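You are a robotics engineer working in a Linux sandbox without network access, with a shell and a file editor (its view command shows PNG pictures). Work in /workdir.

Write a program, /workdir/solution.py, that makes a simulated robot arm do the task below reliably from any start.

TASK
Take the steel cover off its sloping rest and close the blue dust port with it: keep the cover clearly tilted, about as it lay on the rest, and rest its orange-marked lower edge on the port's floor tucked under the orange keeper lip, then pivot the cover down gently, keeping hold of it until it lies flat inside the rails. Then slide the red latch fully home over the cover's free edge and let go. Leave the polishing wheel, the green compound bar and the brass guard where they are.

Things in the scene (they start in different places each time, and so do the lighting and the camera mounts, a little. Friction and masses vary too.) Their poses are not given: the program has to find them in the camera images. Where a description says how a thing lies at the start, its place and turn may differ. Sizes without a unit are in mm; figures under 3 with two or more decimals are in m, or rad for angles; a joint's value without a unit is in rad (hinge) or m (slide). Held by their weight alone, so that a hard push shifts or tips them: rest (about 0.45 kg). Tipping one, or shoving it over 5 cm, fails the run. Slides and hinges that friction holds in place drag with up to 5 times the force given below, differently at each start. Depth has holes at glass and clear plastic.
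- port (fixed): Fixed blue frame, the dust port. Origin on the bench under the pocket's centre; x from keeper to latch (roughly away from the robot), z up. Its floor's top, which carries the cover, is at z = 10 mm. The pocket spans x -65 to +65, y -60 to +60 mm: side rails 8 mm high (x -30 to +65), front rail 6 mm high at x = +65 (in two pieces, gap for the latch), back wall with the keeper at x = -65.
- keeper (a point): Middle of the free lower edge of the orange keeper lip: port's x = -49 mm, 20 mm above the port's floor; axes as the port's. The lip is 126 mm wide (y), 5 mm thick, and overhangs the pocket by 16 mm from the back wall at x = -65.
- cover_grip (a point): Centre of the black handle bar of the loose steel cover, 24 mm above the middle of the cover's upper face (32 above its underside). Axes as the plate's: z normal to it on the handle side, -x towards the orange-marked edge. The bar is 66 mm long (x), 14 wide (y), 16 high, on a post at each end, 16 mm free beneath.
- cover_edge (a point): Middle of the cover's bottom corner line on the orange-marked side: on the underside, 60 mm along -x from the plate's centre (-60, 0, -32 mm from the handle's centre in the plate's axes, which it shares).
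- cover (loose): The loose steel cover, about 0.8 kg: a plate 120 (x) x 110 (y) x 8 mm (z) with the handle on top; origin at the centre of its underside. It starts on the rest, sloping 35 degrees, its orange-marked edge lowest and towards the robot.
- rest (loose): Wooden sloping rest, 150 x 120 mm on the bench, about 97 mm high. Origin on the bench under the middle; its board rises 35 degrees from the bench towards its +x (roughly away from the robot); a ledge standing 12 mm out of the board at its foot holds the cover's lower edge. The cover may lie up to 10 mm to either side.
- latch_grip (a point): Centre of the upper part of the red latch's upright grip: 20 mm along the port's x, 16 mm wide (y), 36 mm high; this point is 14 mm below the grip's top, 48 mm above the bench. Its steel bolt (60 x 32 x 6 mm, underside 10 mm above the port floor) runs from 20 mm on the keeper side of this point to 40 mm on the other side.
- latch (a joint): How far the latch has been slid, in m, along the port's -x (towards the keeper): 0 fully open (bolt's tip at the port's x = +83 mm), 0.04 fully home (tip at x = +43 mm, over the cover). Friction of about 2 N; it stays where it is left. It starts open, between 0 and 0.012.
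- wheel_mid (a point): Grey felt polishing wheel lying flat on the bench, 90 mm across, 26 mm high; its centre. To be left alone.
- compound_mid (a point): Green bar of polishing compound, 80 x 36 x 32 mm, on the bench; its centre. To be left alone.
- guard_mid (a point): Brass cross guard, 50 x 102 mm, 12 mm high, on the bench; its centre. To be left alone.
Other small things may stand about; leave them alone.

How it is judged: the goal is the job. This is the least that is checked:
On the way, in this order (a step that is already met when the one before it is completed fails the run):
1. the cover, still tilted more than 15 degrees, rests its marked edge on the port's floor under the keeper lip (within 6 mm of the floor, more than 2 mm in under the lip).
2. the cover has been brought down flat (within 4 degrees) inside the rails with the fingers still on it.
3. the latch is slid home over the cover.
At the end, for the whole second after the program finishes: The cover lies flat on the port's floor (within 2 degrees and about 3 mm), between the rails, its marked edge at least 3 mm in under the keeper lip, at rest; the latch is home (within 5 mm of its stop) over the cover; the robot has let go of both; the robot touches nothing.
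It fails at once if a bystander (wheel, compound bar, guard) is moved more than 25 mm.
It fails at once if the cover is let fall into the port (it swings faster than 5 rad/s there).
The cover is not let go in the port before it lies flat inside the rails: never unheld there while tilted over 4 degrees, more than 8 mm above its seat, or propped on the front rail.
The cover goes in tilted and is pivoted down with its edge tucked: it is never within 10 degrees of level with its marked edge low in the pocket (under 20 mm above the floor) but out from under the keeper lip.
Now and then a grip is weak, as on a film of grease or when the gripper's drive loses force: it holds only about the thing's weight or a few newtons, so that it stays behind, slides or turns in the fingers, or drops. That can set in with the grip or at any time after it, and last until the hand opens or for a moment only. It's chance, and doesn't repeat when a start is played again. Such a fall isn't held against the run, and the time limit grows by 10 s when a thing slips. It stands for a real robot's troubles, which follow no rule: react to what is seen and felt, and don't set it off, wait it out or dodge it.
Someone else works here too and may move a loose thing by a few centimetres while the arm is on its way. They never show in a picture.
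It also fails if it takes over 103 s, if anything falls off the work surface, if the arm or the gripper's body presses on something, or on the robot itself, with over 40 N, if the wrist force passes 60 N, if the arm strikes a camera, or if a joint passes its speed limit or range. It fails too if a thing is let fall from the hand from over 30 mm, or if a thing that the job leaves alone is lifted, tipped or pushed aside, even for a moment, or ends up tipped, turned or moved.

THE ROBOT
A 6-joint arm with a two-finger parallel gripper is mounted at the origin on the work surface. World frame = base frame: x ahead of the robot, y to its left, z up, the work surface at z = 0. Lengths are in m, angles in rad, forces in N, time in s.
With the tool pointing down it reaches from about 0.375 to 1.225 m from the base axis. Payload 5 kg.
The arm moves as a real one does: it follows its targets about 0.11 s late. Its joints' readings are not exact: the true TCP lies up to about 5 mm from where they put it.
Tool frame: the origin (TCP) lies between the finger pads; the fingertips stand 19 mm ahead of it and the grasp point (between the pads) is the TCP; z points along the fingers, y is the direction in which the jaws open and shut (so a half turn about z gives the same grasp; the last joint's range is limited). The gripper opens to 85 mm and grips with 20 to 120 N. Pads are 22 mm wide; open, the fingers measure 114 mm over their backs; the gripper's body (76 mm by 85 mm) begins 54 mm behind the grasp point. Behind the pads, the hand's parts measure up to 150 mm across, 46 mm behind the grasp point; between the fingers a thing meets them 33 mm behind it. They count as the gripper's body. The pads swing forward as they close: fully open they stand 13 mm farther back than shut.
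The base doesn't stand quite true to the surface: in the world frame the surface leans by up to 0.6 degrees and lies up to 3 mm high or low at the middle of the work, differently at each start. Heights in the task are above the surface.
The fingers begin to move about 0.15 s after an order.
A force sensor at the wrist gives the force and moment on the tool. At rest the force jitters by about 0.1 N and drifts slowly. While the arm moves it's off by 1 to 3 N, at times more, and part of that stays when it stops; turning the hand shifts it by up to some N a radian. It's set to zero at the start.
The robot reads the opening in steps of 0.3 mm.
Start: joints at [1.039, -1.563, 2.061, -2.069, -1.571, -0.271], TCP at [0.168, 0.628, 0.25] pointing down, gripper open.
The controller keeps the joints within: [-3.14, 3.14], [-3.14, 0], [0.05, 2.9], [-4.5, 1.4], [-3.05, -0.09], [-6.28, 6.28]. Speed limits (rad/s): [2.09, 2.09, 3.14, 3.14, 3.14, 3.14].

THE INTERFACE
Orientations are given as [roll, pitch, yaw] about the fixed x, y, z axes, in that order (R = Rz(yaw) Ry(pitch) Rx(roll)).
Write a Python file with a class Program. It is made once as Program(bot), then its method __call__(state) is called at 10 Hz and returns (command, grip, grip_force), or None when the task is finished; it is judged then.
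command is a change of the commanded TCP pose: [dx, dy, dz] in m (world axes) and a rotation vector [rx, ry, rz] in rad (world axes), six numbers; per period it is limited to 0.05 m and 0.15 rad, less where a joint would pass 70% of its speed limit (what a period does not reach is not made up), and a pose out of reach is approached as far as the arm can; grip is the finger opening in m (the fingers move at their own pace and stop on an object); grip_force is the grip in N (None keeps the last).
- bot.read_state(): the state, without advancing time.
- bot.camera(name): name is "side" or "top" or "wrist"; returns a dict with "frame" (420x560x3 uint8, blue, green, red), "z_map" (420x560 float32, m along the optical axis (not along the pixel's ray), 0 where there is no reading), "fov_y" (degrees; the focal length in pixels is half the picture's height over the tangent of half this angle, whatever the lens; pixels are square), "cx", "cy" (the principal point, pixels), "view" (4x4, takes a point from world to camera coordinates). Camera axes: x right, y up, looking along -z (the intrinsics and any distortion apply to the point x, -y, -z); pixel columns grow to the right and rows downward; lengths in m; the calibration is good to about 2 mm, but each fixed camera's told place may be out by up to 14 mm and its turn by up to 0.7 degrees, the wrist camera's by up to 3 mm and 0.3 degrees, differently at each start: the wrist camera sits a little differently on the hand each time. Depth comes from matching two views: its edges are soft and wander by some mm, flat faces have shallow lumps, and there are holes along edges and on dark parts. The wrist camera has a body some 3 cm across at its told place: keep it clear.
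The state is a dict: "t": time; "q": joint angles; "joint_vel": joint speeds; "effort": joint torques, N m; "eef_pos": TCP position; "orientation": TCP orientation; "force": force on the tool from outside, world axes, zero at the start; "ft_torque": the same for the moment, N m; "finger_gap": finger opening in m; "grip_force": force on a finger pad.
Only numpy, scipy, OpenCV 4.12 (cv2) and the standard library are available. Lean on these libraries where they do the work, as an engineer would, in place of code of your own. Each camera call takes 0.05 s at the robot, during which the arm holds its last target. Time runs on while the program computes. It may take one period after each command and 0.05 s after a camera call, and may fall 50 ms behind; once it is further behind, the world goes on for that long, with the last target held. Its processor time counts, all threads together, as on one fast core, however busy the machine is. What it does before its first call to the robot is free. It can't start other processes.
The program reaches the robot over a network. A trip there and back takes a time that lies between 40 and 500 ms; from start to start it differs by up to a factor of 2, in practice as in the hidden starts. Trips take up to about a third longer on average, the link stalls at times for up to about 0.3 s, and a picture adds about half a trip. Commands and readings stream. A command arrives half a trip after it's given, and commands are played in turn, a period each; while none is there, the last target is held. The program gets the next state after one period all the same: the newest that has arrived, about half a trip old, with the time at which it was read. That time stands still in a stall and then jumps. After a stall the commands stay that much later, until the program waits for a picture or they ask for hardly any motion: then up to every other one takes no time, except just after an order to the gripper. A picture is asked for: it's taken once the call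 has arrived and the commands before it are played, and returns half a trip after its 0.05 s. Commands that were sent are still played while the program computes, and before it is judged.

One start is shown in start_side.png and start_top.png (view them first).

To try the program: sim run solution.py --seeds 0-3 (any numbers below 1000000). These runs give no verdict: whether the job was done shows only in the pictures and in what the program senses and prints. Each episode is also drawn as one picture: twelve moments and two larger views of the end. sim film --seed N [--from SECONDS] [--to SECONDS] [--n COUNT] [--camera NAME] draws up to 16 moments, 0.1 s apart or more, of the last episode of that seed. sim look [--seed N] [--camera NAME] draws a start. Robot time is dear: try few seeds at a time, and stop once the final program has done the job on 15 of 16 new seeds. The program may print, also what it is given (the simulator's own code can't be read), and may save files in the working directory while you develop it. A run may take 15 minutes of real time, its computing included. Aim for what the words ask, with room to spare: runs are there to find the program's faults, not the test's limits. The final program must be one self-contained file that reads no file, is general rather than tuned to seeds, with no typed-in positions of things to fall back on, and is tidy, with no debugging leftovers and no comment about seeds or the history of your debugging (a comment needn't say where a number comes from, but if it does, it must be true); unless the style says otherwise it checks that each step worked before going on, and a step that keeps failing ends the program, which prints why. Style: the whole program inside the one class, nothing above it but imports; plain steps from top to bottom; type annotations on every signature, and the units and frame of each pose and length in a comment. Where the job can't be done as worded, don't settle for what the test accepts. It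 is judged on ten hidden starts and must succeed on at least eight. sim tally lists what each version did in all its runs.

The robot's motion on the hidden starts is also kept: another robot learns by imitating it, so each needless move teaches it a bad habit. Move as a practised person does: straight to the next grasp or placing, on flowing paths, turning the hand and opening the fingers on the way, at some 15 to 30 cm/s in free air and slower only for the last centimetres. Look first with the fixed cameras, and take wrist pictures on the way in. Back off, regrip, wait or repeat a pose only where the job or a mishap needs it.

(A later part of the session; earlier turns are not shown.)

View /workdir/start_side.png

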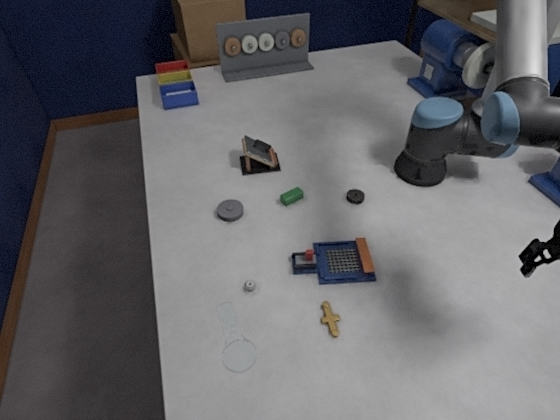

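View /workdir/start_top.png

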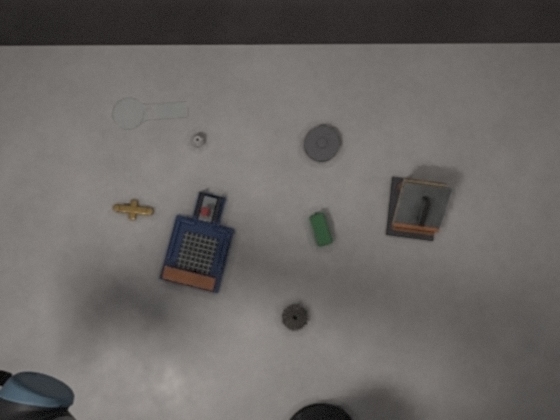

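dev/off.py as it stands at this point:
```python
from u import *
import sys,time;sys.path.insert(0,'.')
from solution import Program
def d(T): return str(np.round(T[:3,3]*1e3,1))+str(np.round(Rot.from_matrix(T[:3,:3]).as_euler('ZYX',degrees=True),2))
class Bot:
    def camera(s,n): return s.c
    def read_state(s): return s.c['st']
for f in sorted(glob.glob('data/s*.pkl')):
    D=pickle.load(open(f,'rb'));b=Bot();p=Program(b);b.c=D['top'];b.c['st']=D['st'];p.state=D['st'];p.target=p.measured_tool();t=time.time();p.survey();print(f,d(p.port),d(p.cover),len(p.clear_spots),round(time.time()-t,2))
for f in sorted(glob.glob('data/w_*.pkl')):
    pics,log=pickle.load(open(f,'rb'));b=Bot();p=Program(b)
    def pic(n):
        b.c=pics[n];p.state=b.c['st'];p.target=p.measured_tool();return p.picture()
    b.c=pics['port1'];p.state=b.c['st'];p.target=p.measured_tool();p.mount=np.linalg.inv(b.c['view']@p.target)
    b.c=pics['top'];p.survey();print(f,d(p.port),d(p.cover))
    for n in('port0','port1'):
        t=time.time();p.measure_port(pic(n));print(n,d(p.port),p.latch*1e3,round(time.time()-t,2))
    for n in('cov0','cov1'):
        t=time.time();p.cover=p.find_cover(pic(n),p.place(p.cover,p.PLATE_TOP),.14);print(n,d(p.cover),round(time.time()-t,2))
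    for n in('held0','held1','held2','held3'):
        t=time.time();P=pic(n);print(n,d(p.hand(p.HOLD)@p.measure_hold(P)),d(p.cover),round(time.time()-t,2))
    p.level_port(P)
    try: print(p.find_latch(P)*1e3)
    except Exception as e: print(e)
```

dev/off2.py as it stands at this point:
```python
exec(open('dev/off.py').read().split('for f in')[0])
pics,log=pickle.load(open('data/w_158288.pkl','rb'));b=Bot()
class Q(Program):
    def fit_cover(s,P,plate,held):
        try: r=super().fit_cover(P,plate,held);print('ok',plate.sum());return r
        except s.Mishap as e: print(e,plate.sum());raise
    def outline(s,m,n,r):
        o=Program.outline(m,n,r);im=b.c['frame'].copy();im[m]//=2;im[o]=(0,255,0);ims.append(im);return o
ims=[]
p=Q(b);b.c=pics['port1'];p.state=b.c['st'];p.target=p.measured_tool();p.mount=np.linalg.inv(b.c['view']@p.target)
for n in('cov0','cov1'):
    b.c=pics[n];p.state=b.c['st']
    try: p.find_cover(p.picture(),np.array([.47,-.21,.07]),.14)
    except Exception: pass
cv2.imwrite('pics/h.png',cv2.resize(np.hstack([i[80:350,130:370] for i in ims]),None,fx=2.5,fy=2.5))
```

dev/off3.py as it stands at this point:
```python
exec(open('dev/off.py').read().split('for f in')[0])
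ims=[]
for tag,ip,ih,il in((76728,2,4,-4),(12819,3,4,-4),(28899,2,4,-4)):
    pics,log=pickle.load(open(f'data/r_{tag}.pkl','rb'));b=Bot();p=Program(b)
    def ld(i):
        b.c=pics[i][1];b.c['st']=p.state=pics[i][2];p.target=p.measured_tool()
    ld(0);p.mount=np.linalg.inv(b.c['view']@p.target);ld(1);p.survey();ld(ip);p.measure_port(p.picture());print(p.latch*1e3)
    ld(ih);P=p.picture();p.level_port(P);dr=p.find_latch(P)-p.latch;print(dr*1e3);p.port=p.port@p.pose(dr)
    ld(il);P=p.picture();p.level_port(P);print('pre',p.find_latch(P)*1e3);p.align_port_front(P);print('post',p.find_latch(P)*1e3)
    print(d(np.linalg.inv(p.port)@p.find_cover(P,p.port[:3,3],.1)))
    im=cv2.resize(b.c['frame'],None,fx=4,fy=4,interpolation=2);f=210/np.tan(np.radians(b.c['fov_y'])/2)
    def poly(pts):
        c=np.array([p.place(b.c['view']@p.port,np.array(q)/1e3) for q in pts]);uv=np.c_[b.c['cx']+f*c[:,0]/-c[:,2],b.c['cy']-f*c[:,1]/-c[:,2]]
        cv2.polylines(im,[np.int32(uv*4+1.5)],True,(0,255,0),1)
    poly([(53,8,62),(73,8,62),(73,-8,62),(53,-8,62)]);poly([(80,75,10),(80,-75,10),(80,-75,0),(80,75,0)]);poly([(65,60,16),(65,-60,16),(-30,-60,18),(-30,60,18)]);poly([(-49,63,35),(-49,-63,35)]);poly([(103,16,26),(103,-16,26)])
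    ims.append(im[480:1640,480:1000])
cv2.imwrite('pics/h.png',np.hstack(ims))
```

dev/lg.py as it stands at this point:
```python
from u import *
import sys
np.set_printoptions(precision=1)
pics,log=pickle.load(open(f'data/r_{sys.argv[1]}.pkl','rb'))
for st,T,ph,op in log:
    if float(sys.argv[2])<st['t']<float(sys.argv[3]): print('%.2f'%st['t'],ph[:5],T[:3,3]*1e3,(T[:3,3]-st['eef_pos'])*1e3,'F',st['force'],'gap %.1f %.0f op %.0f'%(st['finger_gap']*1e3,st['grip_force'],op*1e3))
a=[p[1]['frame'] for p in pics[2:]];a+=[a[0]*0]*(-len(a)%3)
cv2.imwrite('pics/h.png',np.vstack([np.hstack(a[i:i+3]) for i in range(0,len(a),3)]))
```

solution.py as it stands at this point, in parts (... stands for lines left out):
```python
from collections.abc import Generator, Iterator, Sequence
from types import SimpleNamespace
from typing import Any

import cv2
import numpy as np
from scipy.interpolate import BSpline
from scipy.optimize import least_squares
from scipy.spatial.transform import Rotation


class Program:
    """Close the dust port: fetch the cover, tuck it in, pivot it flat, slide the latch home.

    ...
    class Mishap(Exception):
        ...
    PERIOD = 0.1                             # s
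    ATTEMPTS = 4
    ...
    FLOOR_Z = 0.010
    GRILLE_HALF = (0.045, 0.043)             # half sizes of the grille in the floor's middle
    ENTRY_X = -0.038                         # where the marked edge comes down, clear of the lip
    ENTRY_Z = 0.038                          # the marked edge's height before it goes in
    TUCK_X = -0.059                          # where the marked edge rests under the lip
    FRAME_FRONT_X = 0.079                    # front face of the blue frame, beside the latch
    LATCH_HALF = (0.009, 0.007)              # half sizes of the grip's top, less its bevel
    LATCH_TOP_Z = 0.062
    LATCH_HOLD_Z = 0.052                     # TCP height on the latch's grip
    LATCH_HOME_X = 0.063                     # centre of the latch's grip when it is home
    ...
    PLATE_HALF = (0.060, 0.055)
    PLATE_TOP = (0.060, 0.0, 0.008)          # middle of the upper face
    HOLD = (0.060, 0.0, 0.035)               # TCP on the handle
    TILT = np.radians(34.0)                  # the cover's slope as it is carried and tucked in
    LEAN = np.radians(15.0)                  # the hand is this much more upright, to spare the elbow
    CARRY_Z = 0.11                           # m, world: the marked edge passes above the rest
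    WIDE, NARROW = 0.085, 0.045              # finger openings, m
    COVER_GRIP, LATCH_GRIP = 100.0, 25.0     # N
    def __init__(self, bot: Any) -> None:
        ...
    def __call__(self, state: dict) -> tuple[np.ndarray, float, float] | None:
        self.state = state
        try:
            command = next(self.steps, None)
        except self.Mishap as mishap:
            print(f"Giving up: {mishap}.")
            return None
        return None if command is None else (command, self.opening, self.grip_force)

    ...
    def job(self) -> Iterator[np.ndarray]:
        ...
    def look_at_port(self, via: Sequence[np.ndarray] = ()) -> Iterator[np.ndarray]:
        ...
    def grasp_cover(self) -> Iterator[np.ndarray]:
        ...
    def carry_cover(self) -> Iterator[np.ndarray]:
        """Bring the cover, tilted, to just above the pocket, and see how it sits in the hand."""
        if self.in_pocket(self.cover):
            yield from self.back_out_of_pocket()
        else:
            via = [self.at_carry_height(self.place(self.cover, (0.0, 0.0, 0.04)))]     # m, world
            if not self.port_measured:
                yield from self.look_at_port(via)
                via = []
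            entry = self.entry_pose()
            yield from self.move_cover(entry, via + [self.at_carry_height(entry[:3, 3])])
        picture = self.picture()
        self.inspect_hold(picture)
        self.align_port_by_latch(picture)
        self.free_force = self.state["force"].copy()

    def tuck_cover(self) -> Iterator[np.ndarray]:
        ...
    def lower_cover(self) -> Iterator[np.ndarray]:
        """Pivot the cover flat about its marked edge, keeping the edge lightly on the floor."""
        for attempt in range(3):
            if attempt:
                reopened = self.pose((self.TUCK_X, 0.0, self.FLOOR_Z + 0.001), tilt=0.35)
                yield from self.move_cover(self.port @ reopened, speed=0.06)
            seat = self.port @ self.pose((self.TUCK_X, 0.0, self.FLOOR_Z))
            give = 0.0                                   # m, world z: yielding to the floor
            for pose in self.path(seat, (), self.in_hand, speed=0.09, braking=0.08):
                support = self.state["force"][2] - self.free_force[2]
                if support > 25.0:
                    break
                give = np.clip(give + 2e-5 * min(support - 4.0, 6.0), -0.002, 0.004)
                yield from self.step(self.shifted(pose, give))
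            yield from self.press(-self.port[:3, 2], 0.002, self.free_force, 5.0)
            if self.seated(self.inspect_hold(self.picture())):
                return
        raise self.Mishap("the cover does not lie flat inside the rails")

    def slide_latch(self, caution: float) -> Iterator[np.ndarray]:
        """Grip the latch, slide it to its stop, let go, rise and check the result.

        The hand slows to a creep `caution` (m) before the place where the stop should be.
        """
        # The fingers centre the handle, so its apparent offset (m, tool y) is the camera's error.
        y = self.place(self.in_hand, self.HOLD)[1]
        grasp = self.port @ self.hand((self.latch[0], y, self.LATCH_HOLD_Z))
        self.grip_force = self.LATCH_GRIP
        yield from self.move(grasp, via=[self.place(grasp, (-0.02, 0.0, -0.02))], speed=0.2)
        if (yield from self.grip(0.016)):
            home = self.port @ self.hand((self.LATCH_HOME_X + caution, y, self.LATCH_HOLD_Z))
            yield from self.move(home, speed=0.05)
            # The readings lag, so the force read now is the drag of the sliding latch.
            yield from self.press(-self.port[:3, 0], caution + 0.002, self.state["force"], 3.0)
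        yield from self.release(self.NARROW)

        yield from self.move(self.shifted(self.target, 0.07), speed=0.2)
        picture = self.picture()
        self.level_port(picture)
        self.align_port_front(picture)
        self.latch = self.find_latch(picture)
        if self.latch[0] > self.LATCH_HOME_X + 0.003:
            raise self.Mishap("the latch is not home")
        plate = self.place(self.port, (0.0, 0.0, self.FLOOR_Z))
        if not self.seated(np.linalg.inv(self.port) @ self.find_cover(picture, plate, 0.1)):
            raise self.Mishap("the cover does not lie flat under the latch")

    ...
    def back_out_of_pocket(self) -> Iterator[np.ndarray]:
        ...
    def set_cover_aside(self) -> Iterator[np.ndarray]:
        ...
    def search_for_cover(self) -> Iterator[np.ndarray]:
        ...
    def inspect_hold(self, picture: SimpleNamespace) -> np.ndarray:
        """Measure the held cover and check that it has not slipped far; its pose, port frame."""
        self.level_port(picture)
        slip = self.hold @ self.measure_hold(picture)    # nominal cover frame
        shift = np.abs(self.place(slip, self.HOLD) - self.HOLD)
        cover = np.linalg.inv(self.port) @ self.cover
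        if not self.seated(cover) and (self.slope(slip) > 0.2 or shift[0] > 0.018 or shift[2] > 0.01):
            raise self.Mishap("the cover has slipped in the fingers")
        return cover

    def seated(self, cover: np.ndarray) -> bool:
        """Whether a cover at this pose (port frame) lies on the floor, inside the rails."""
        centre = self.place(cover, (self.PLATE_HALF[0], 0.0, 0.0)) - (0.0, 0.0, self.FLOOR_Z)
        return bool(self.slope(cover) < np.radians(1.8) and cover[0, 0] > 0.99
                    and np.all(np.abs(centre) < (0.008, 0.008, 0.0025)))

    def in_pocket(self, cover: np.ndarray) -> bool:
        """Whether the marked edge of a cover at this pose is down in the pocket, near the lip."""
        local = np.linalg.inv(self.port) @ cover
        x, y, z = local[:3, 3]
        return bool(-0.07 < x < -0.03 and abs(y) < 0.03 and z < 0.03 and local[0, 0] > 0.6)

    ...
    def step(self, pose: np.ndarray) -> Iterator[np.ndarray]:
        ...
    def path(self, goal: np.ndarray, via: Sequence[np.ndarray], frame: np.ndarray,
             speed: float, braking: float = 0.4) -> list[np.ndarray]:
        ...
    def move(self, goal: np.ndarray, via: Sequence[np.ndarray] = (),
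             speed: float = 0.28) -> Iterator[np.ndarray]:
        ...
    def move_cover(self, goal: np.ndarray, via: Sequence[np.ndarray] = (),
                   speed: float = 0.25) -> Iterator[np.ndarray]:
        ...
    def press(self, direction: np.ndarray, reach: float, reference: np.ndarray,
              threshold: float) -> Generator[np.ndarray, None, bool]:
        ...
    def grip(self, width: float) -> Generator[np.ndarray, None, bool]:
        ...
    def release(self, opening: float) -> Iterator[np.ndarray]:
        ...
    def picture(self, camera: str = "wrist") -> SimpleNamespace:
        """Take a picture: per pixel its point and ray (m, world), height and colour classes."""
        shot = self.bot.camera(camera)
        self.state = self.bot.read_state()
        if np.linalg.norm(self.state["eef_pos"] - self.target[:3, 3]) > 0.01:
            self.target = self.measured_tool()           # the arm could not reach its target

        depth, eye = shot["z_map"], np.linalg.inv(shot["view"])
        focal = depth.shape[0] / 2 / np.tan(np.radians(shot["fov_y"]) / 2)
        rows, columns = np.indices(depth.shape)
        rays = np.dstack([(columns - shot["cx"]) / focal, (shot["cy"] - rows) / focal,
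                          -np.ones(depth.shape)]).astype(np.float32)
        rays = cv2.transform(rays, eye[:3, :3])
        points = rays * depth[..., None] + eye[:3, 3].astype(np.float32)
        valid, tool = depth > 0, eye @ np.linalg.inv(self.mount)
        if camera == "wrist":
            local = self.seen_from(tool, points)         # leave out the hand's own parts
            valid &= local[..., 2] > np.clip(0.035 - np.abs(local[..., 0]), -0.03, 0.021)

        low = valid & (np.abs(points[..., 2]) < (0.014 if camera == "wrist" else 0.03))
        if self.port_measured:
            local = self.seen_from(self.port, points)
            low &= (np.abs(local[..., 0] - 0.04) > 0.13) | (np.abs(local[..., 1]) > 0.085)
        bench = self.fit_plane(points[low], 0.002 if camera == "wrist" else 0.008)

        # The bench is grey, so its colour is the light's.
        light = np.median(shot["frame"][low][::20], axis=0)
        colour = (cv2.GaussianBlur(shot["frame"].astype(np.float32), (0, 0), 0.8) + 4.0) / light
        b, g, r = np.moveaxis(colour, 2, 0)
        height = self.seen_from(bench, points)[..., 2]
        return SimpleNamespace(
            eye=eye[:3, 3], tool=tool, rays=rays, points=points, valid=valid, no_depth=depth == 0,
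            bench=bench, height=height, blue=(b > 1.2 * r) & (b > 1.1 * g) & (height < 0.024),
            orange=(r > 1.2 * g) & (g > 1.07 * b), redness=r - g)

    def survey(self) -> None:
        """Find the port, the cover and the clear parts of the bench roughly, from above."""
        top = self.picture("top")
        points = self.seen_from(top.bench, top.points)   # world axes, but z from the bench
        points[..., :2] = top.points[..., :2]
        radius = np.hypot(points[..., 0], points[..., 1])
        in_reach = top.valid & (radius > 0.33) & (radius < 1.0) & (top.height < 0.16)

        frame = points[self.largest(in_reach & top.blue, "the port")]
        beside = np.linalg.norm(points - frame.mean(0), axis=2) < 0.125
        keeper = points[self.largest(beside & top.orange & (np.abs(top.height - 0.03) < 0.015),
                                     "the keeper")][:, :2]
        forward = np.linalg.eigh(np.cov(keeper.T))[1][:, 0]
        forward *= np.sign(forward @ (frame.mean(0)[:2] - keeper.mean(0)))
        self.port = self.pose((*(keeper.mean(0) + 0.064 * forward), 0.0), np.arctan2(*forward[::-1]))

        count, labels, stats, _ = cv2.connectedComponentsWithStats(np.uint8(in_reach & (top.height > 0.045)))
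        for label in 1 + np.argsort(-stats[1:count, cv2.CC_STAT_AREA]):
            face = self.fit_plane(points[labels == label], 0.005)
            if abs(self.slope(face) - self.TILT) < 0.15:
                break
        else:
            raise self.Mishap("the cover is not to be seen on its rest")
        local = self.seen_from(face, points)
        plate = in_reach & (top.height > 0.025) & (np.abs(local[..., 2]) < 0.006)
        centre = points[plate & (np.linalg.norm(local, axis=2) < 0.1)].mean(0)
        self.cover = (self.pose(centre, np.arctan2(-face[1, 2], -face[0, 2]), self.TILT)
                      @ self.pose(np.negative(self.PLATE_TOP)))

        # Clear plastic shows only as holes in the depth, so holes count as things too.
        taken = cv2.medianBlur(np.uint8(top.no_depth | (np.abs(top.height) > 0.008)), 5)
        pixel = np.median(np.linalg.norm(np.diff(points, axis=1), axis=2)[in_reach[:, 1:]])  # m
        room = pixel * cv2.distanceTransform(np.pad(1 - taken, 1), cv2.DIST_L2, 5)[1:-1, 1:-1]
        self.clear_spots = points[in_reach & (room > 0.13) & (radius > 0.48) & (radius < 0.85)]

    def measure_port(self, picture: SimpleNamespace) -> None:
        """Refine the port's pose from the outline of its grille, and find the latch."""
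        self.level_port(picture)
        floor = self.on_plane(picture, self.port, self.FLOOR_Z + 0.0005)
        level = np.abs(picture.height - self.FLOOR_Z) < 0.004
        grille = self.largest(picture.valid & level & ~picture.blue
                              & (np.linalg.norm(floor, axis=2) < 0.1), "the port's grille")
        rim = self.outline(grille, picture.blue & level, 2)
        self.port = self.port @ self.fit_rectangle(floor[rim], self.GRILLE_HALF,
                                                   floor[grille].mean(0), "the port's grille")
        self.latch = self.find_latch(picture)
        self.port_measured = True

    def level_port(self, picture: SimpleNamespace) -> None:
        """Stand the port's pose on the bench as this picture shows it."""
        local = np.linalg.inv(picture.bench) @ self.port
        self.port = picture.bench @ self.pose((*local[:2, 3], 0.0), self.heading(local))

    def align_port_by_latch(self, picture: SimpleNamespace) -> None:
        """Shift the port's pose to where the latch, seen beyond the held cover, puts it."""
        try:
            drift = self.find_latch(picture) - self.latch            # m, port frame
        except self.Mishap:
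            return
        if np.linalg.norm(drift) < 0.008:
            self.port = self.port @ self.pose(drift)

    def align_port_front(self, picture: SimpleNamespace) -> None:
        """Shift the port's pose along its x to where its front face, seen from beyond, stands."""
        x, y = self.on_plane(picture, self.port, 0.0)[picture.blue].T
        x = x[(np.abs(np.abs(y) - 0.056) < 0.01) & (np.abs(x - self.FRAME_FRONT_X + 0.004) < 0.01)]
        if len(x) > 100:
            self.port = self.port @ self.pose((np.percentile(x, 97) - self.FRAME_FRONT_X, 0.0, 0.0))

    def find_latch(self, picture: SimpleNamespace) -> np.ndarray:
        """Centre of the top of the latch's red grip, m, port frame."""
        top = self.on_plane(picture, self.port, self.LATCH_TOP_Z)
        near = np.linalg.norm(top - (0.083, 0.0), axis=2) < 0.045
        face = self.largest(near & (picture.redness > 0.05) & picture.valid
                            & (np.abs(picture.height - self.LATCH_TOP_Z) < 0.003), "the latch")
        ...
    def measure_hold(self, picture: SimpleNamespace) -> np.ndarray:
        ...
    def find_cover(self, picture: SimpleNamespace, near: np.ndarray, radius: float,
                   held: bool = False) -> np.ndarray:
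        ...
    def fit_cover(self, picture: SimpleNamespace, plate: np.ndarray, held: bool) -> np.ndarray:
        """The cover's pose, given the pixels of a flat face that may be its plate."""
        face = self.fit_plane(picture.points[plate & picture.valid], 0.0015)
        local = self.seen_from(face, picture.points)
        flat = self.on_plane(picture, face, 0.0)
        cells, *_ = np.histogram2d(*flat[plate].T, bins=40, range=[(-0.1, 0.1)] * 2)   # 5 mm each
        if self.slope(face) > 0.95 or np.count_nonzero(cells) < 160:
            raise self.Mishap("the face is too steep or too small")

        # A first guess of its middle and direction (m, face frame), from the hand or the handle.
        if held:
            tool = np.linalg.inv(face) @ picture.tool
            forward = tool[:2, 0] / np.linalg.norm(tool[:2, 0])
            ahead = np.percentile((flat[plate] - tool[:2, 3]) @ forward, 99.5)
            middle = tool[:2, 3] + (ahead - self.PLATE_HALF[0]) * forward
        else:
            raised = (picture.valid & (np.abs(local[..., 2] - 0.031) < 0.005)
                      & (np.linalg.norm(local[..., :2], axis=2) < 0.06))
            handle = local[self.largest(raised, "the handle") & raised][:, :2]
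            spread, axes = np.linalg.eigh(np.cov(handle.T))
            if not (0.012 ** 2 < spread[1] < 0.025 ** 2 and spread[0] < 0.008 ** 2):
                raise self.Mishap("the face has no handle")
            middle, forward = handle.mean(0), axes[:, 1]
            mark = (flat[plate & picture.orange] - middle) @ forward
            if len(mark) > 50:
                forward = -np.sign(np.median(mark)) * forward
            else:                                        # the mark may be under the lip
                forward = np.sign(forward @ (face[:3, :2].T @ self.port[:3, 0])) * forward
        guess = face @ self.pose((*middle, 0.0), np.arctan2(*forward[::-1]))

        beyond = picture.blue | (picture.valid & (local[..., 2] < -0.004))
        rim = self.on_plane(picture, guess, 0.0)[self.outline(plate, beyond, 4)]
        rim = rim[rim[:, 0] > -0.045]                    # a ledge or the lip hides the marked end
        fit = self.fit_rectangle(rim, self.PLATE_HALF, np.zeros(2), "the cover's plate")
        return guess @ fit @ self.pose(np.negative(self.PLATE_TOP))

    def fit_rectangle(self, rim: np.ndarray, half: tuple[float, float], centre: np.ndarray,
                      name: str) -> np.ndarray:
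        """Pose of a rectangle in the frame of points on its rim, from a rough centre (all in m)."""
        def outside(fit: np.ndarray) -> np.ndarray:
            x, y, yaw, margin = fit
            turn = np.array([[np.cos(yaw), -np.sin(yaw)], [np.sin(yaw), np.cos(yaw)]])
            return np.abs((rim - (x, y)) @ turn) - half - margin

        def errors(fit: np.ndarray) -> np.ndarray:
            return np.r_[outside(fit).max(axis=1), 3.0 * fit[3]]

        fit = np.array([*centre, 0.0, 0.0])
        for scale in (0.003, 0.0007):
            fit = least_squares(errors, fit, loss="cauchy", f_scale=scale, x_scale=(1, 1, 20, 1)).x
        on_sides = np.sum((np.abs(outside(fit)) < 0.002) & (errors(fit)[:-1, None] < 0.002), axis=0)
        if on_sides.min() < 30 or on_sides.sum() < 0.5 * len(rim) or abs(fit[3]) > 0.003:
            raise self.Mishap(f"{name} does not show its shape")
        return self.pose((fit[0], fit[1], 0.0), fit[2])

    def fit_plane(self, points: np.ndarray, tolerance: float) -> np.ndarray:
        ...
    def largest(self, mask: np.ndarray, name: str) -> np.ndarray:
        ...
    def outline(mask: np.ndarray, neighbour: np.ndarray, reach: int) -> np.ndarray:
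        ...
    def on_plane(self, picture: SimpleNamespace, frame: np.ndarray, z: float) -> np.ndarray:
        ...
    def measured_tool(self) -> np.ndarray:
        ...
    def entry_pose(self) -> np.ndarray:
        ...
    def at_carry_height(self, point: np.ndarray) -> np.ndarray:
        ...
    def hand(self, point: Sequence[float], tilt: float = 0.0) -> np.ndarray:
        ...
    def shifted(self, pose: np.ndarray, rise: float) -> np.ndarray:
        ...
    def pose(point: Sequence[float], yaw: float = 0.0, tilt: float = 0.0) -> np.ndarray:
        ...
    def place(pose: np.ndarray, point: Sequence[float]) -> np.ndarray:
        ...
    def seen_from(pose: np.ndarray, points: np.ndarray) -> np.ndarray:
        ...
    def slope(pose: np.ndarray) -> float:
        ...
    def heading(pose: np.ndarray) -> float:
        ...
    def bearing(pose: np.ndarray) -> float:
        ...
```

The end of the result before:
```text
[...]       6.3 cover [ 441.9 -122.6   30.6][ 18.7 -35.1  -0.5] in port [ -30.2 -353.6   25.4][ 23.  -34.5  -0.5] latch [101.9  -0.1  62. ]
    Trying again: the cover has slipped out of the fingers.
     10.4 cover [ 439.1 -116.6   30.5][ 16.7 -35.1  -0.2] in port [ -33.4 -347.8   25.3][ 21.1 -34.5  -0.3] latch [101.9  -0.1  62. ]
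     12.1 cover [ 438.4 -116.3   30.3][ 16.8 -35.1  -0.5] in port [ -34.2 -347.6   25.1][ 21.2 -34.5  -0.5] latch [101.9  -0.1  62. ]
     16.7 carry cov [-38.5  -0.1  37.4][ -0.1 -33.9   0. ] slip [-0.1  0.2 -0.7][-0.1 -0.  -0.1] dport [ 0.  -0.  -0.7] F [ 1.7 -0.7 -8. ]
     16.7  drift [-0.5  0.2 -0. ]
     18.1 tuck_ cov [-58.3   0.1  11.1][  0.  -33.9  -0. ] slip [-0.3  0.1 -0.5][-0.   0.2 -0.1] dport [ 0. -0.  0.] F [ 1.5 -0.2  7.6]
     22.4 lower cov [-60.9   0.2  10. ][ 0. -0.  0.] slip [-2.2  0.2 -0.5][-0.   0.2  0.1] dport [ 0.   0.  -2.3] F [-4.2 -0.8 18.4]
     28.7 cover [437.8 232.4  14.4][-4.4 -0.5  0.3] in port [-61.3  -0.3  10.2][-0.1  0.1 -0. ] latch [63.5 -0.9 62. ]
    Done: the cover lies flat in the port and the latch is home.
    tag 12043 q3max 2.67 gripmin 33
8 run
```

```bash
cd /workdir; cat > dev/off4.py <<'E'
exec(open('dev/off.py').read().split('for f in')[0])
ims=[]
class Q(Program):
    def outline(s,m,n,r):
        o=Program.outline(m,n,r);im=b.c['frame'].copy();im[m]//=2;im[o]=(0,255,0);ims.append(np.vstack([b.c['frame'],im]));return o
    def fit_rectangle(s,rim,*a):
        print(len(rim),rim.min(0),rim.max(0));return super().fit_rectangle(rim,*a)
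for tag,ip in((22773,3),(22773,5),(3128,3)):
    pics,log=pickle.load(open(f'data/r_{tag}.pkl','rb'));b=Bot();p=Q(b)
    def ld(i):
        b.c=pics[i][1];b.c['st']=p.state=pics[i][2];p.target=p.measured_tool()
    ld(0);p.mount=np.linalg.inv(b.c['view']@p.target);ld(1);p.survey();ld(ip)
    try: p.measure_port(p.picture());print(d(p.port),p.latch*1e3)
    except Exception as e: print(e)
cv2.imwrite('pics/h.png',np.hstack(ims))
E
python3 dev/off4.py
```

View /workdir/pics/h.png

```text
509 [-0.0348 -0.0713] [0.0927 0.029 ]
the port's grille does not show its shape
422 [-0.0345 -0.0715] [0.0928 0.0281]
the port's grille does not show its shape
330 [-0.041  -0.0571] [0.0576 0.0634]
the port's grille does not show its shape
```

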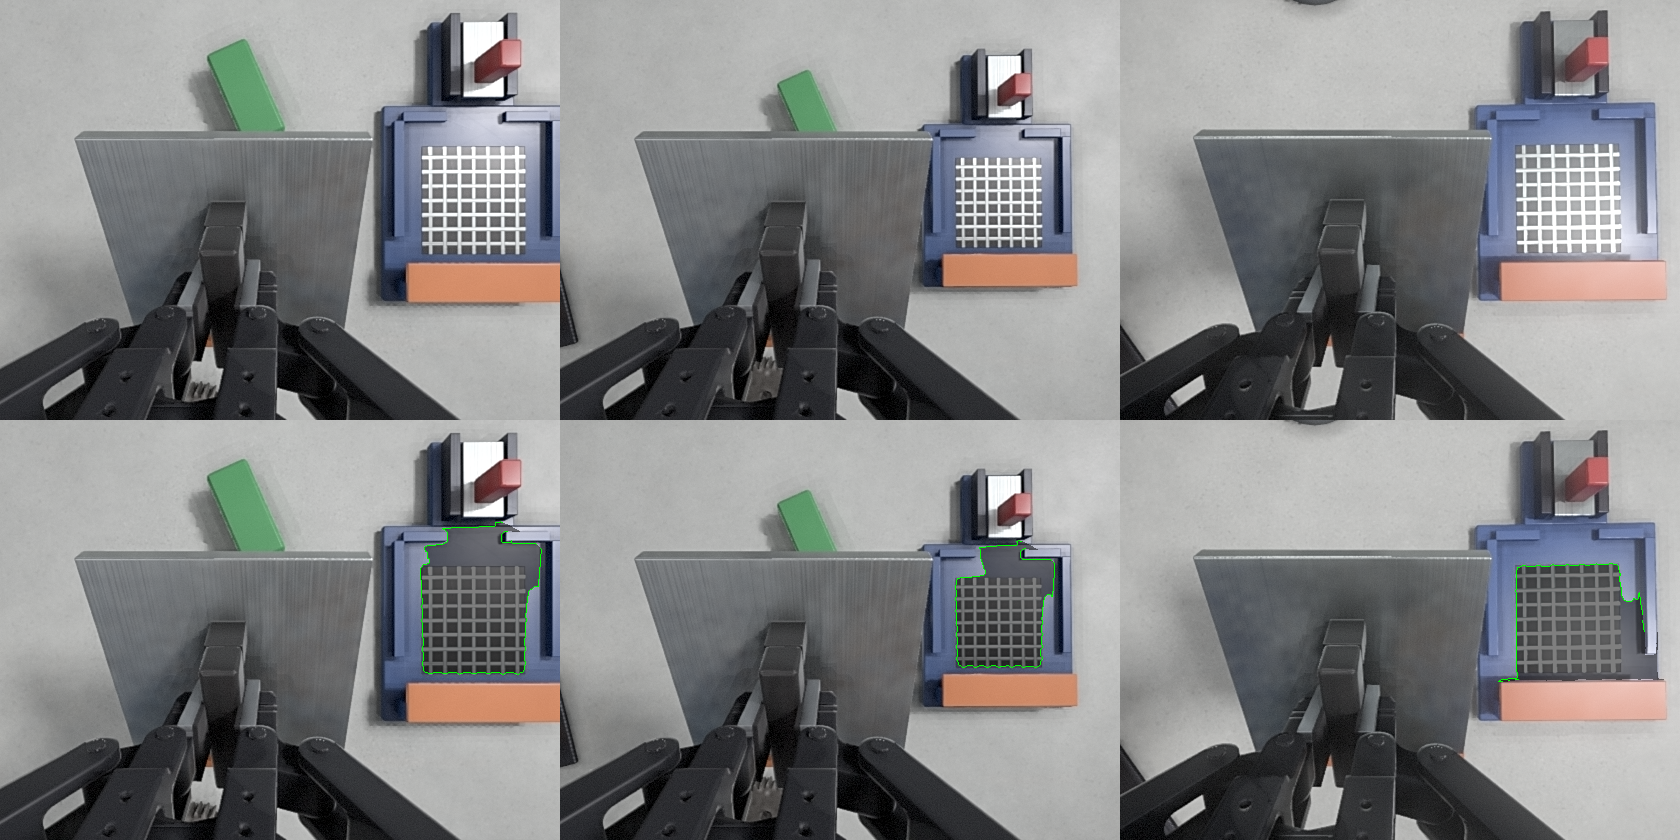

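```bash
cd /workdir; python3 - <<'E'
exec(open('dev/ed.py').read())
R("from scipy.optimize import least_squares","from scipy.ndimage import map_coordinates\nfrom scipy.optimize import least_squares, minimize")
between("    def measure_port","    def level_port",'''    def measure_port(self, picture: SimpleNamespace) -> None:
        """Refine the port's pose from the rim of its grey grille, and find the latch.

        Glare can bleach the blue floor, so the rim is found by contrast, not by a threshold.
        """
        self.level_port(picture)
        floor = self.on_plane(picture, self.port, self.FLOOR_Z + 0.0005)
        pixels = np.array([(100, 100), (400, 100), (400, 300), (100, 300)])
        to_pixels = cv2.getPerspectiveTransform(floor[pixels[:, 1], pixels[:, 0]], np.float32(pixels))
        # Points round the rim and their outward normals, as x + iy (m, port frame).
        normals = np.repeat([1, -1, 1j, -1j], 40)
        rim = normals * (np.repeat(self.GRILLE_HALF, 80) + 1j * np.tile(np.linspace(-0.038, 0.038, 40), 4))

        def contrast(fit: np.ndarray, reach: float) -> np.ndarray:
            """How much bluer it is `reach` (m) outside than inside, for rims at x, y (mm), yaw (deg)."""
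            x, y, yaw = np.reshape(fit, (-1, 3)).T[..., None, None]
            spots = (rim + reach * normals * [[1], [-1]]) * np.exp(1j * np.radians(yaw)) + (x + 1j * y) / 1000
            u, v = cv2.perspectiveTransform(spots.view(float).reshape(-1, 1, 2), to_pixels)[:, 0].T
            blueness = map_coordinates(picture.blueness, [v, u], order=1).reshape(spots.shape)
            return np.mean(blueness[:, 0] - blueness[:, 1], axis=1)

        def cost(fit: np.ndarray) -> float:
            return -contrast(fit, 0.0012)[0]

        grid = np.mgrid[-36:37:4, -36:37:4, -6:7:3].reshape(3, -1).T.astype(float)
        rough = grid[np.argmax(contrast(grid, 0.003))]
        fit = minimize(cost, rough, method="Nelder-Mead",
                       options={"initial_simplex": rough + 2 * np.eye(4, 3), "xatol": 0.02}).x
        if contrast(fit, 0.003)[0] < 0.1:
            raise self.Mishap("the port's grille is not to be seen")
        self.port = self.port @ self.pose((fit[0] / 1000, fit[1] / 1000, 0.0), np.radians(fit[2]))
        self.latch = self.find_latch(picture)
        self.port_measured = True

''')
R('''            orange=(r > 1.2 * g) & (g > 1.07 * b), redness=r - g)''','''            blueness=np.clip(b - r, 0.0, 0.4), redness=r - g,
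            orange=(r - g > 0.08) & (r > 1.15 * g) & (g > 1.03 * b))''')
i=s.index("        frame = points[self.largest");j=s.index("        count, labels, stats, _ = cv2.connectedComponentsWithStats(np.uint8(in_reach")
s=s[:i]+s[j:]
R('''        # Clear plastic''','''        off_rest = in_reach & (np.linalg.norm(points - centre, axis=2) > 0.12)
        lip = self.largest(off_rest & top.orange & (np.abs(top.height - 0.034) < 0.014), "the keeper")
        keeper = points[lip & top.valid][:, :2]
        forward = np.linalg.eigh(np.cov(keeper.T))[1][:, 0]
        forward *= np.sign(forward @ keeper.mean(0))     # away from the robot
        self.port = self.pose((*(keeper.mean(0) + 0.064 * forward), 0.0), np.arctan2(*forward[::-1]))

        # Clear plastic''')
between("    def seated","    def in_pocket",'''    def seated(self, picture: SimpleNamespace) -> bool:
        """Whether the cover lies flat on the floor, which it can only do inside the rails."""
        self.level_port(picture)
        local = self.seen_from(self.port, picture.points)
        face = self.fit_plane(local[picture.valid & (np.abs(local[..., :2]).max(axis=2) < 0.052)], 0.0015)
        return bool(self.slope(face) < np.radians(1.5)
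                    and abs(face[2, 3] - self.FLOOR_Z - self.PLATE_TOP[2]) < 0.002)

''')
R('''        cover = np.linalg.inv(self.port) @ self.cover
        if not self.seated(cover) and (self.slope(slip) > 0.2 or shift[0] > 0.018 or shift[2] > 0.01):
            raise self.Mishap("the cover has slipped in the fingers")
        return cover
''','''        if self.slope(slip) > 0.25 or shift[0] > 0.018 or shift[2] > 0.01:
            raise self.Mishap("the cover has slipped in the fingers")
        return np.linalg.inv(self.port) @ self.cover
''')
R('''            if self.seated(self.inspect_hold(self.picture())):
                return
''','''            picture = self.picture()
            if self.seated(picture):
                return
            self.inspect_hold(picture)
''')
R('''        plate = self.place(self.port, (0.0, 0.0, self.FLOOR_Z))
        if not self.seated(np.linalg.inv(self.port) @ self.find_cover(picture, plate, 0.1)):''','''        if not self.seated(picture):''')
R("(np.abs(local[..., 2] - 0.031) < 0.005)","(np.abs(local[..., 2] - 0.0315) < 0.004)")
R('''        rim = rim[rim[:, 0] > -0.045]                    # a ledge or the lip hides the marked end
        fit = self.fit_rectangle(rim, self.PLATE_HALF, np.zeros(2), "the cover's plate")
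''','''        rim = rim[rim[:, 0] > -0.045]                    # a ledge or the lip hides the marked end
        fit = self.fit_rim(rim)
        if fit is None:
            if held:
                raise self.Mishap("the plate does not show its shape")
            fit = np.eye(4)                              # the handle alone will do for a grasp
''')
between("    def fit_rectangle","        def outside",'''    def fit_rim(self, rim: np.ndarray) -> np.ndarray | None:
        """Pose of the plate's middle, if it fits these rim points (m, frame of a close guess)."""
''')
R("- half - margin","- self.PLATE_HALF - margin")
R("fit = np.array([*centre, 0.0, 0.0])","fit = np.zeros(4)")
R('''            raise self.Mishap(f"{name} does not show its shape")''',"            return None")
save()
E
cat > dev/off5.py <<'E'
exec(open('dev/off.py').read().split('for f in')[0])
import solution
om=solution.minimize
def mm(c,x,**k):
    r=om(c,x,**k);print('   ',x,r.x.round(1),round(r.fun,3),r.nfev,end='');return r
solution.minimize=mm
for f in sorted(glob.glob('data/r_*.pkl')):
    pics,log=pickle.load(open(f,'rb'));b=Bot();p=Program(b)
    def ld(i):
        b.c=pics[i][1];b.c['st']=p.state=pics[i][2];p.target=p.measured_tool()
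    ld(0);p.mount=np.linalg.inv(b.c['view']@p.target);ld(1);p.survey();ip=2 if p.bearing(p.port)>p.bearing(p.cover) else 3;P0=p.port.copy()
    for i in [ip]+([4,5] if '22773' in f else [4] if '3128' in f else []):
        ld(i);p.port=P0.copy();p.port_measured=False;t=time.time();print(f[7:12],end='')
        try: p.measure_port(p.picture());print(d(p.port),(p.latch*1e3).round(1),round(time.time()-t,2))
        except Exception as e: print(repr(e))
    if '22773' not in f: ld(-1);print('      seated',p.seated(p.picture()))
E
OMP_NUM_THREADS=1 python3 dev/off5.py; python3 dev/off.py 2>&1| head -8
```

```text
12043    [20. -8.  0.] [20.8 -8.2 -0.1] -0.112 59[499.4 227.6   7.1][-4.15 -0.56  0.27] [101.6  -0.3  62. ] 0.08
      seated True
12819    [ 4. 12.  3.] [ 5.2 10.3  1.5] -0.167 67[ 555.1 -113.     2.5][ 3.38 -0.9  -0.2 ] [97.3  0.8 62. ] 0.06
      seated True
22773    [ 12. -12.   0.] [ 10.  -11.1   1. ] -0.103 69[ 444.5 -205.5    8.8][-10.66  -0.78  -0.48] [100.6   1.3  62. ] 0.06
22773    [ 12. -12.   0.] [  9.7 -11.    1. ] -0.095 58[ 444.3 -205.3    9.1][-10.66  -0.78  -0.49] [100.9   1.   62. ] 0.05
22773    [ 12. -12.   0.] [ 10.1 -11.    1.3] -0.088 62[ 444.6 -205.4    9.3][-10.43  -0.79  -0.49] [100.3   0.5  62. ] 0.06
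28899    [16. -4.  3.] [14.3 -2.2  1.8] -0.139 69[562.2 141.4   4.1][-13.73  -0.08  -0.3 ] [97.2 -0.3 62. ] 0.06
      seated True
30575    [ 8. -4.  0.] [ 6.1 -2.8  0.3] -0.106 58[450.1 170.2   2. ][-15.34  -0.17   0.49] [96.2  0.3 62. ] 0.06
      seated True
3128.    [12.  8.  0.] [11.8  6.   0.4] -0.087 57[ 551.5 -178.5    9.6][-4.71 -0.27 -0.76] [100.5   0.2  62. ] 0.06
3128.    [12.  8.  0.] [11.9  6.   0.4] -0.08 64[ 551.6 -178.5    9.7][-4.66 -0.25 -0.75] [100.7  -0.4  62. ] 0.06
      seated True
76728    [-8. -4.  0.] [-8.4 -3.3  0.3] -0.136 58[567.4 281.3   2.5][-13.92  -0.44   0.31] [97.8 -0.1 62. ] 0.06
      seated True
8354.    [ -4. -16.   0.] [ -4.  -14.1   0.9] -0.105 53[ 526.4 -297.6    5.5][-7.75 -0.2  -0.52] [101.5   0.8  62. ] 0.06
      seated True
88502    [12. -4.  0.] [11.5 -3.7  1. ] -0.121 52[ 500.1 -293.5    0.8][-7.08 -0.29 -0.04] [96.9  1.2 62. ] 0.06
      seated True
93715    [20.  4.  0.] [18.7  2.5  0. ] -0.151 62[443.9 170.9  -0.9][-15.83  -0.67  -0.41] [94.  -0.4 62. ] 0.06
      seated True
95020    [  4. -16.   0.] [  2.4 -17.8  -0.6] -0.131 69[ 468.7 -134.5    4.8][12.86 -0.55 -0.73] [95.1  0.5 62. ] 0.07
      seated True
98674    [4. 0. 0.] [ 4.  -0.7  0.1] -0.151 59[482.6 106.1   3.8][-11.42  -0.02   0.06] [95.4 -0.1 62. ] 0.06
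      seated True
data/s0_876.pkl [558.6 151.6   0. ][-16.32   0.     0.  ] [ 484.1 -267.4   27.9][  6.36 -34.     0.  ] 30973 0.05
data/s1_1182.pkl [575.4 283.5   0. ][-13.86   0.     0.  ] [ 409.9 -254.7   26.3][ -9.68 -34.     0.  ] 33248 0.04
data/s2_1184.pkl [ 550.2 -124.     0. ][2.17 0.   0.  ] [519.7 181.8  27.7][-36.34 -34.     0.  ] 38400 0.04
data/s3_1180.pkl [ 544.6 -130.1    0. ][15.89  0.    0.  ] [595.5 278.7  26.7][-22.77 -34.     0.  ] 38163 0.04
data/s4_1185.pkl [549.  146.2   0. ][-15.72   0.     0.  ] [ 418.2 -195.8   26.9][ -7.38 -34.    -0.  ] 36715 0.04
data/s5_1715.pkl [522.4 205.9   0. ][-4.42  0.    0.  ] [ 472.1 -237.4   26.5][  9.31 -34.     0.  ] 34849 0.04
data/s6_1712.pkl [ 489.9 -288.1    0. ][-8.16  0.    0.  ] [561.3 131.8  27.4][-28.81 -34.     0.  ] 32156 0.04
data/s7_1718.pkl [ 406.8 -267.7    0. ][-9.29  0.    0.  ] [495.7 223.   27.3][  1.46 -34.     0.  ] 30922 0.04
```

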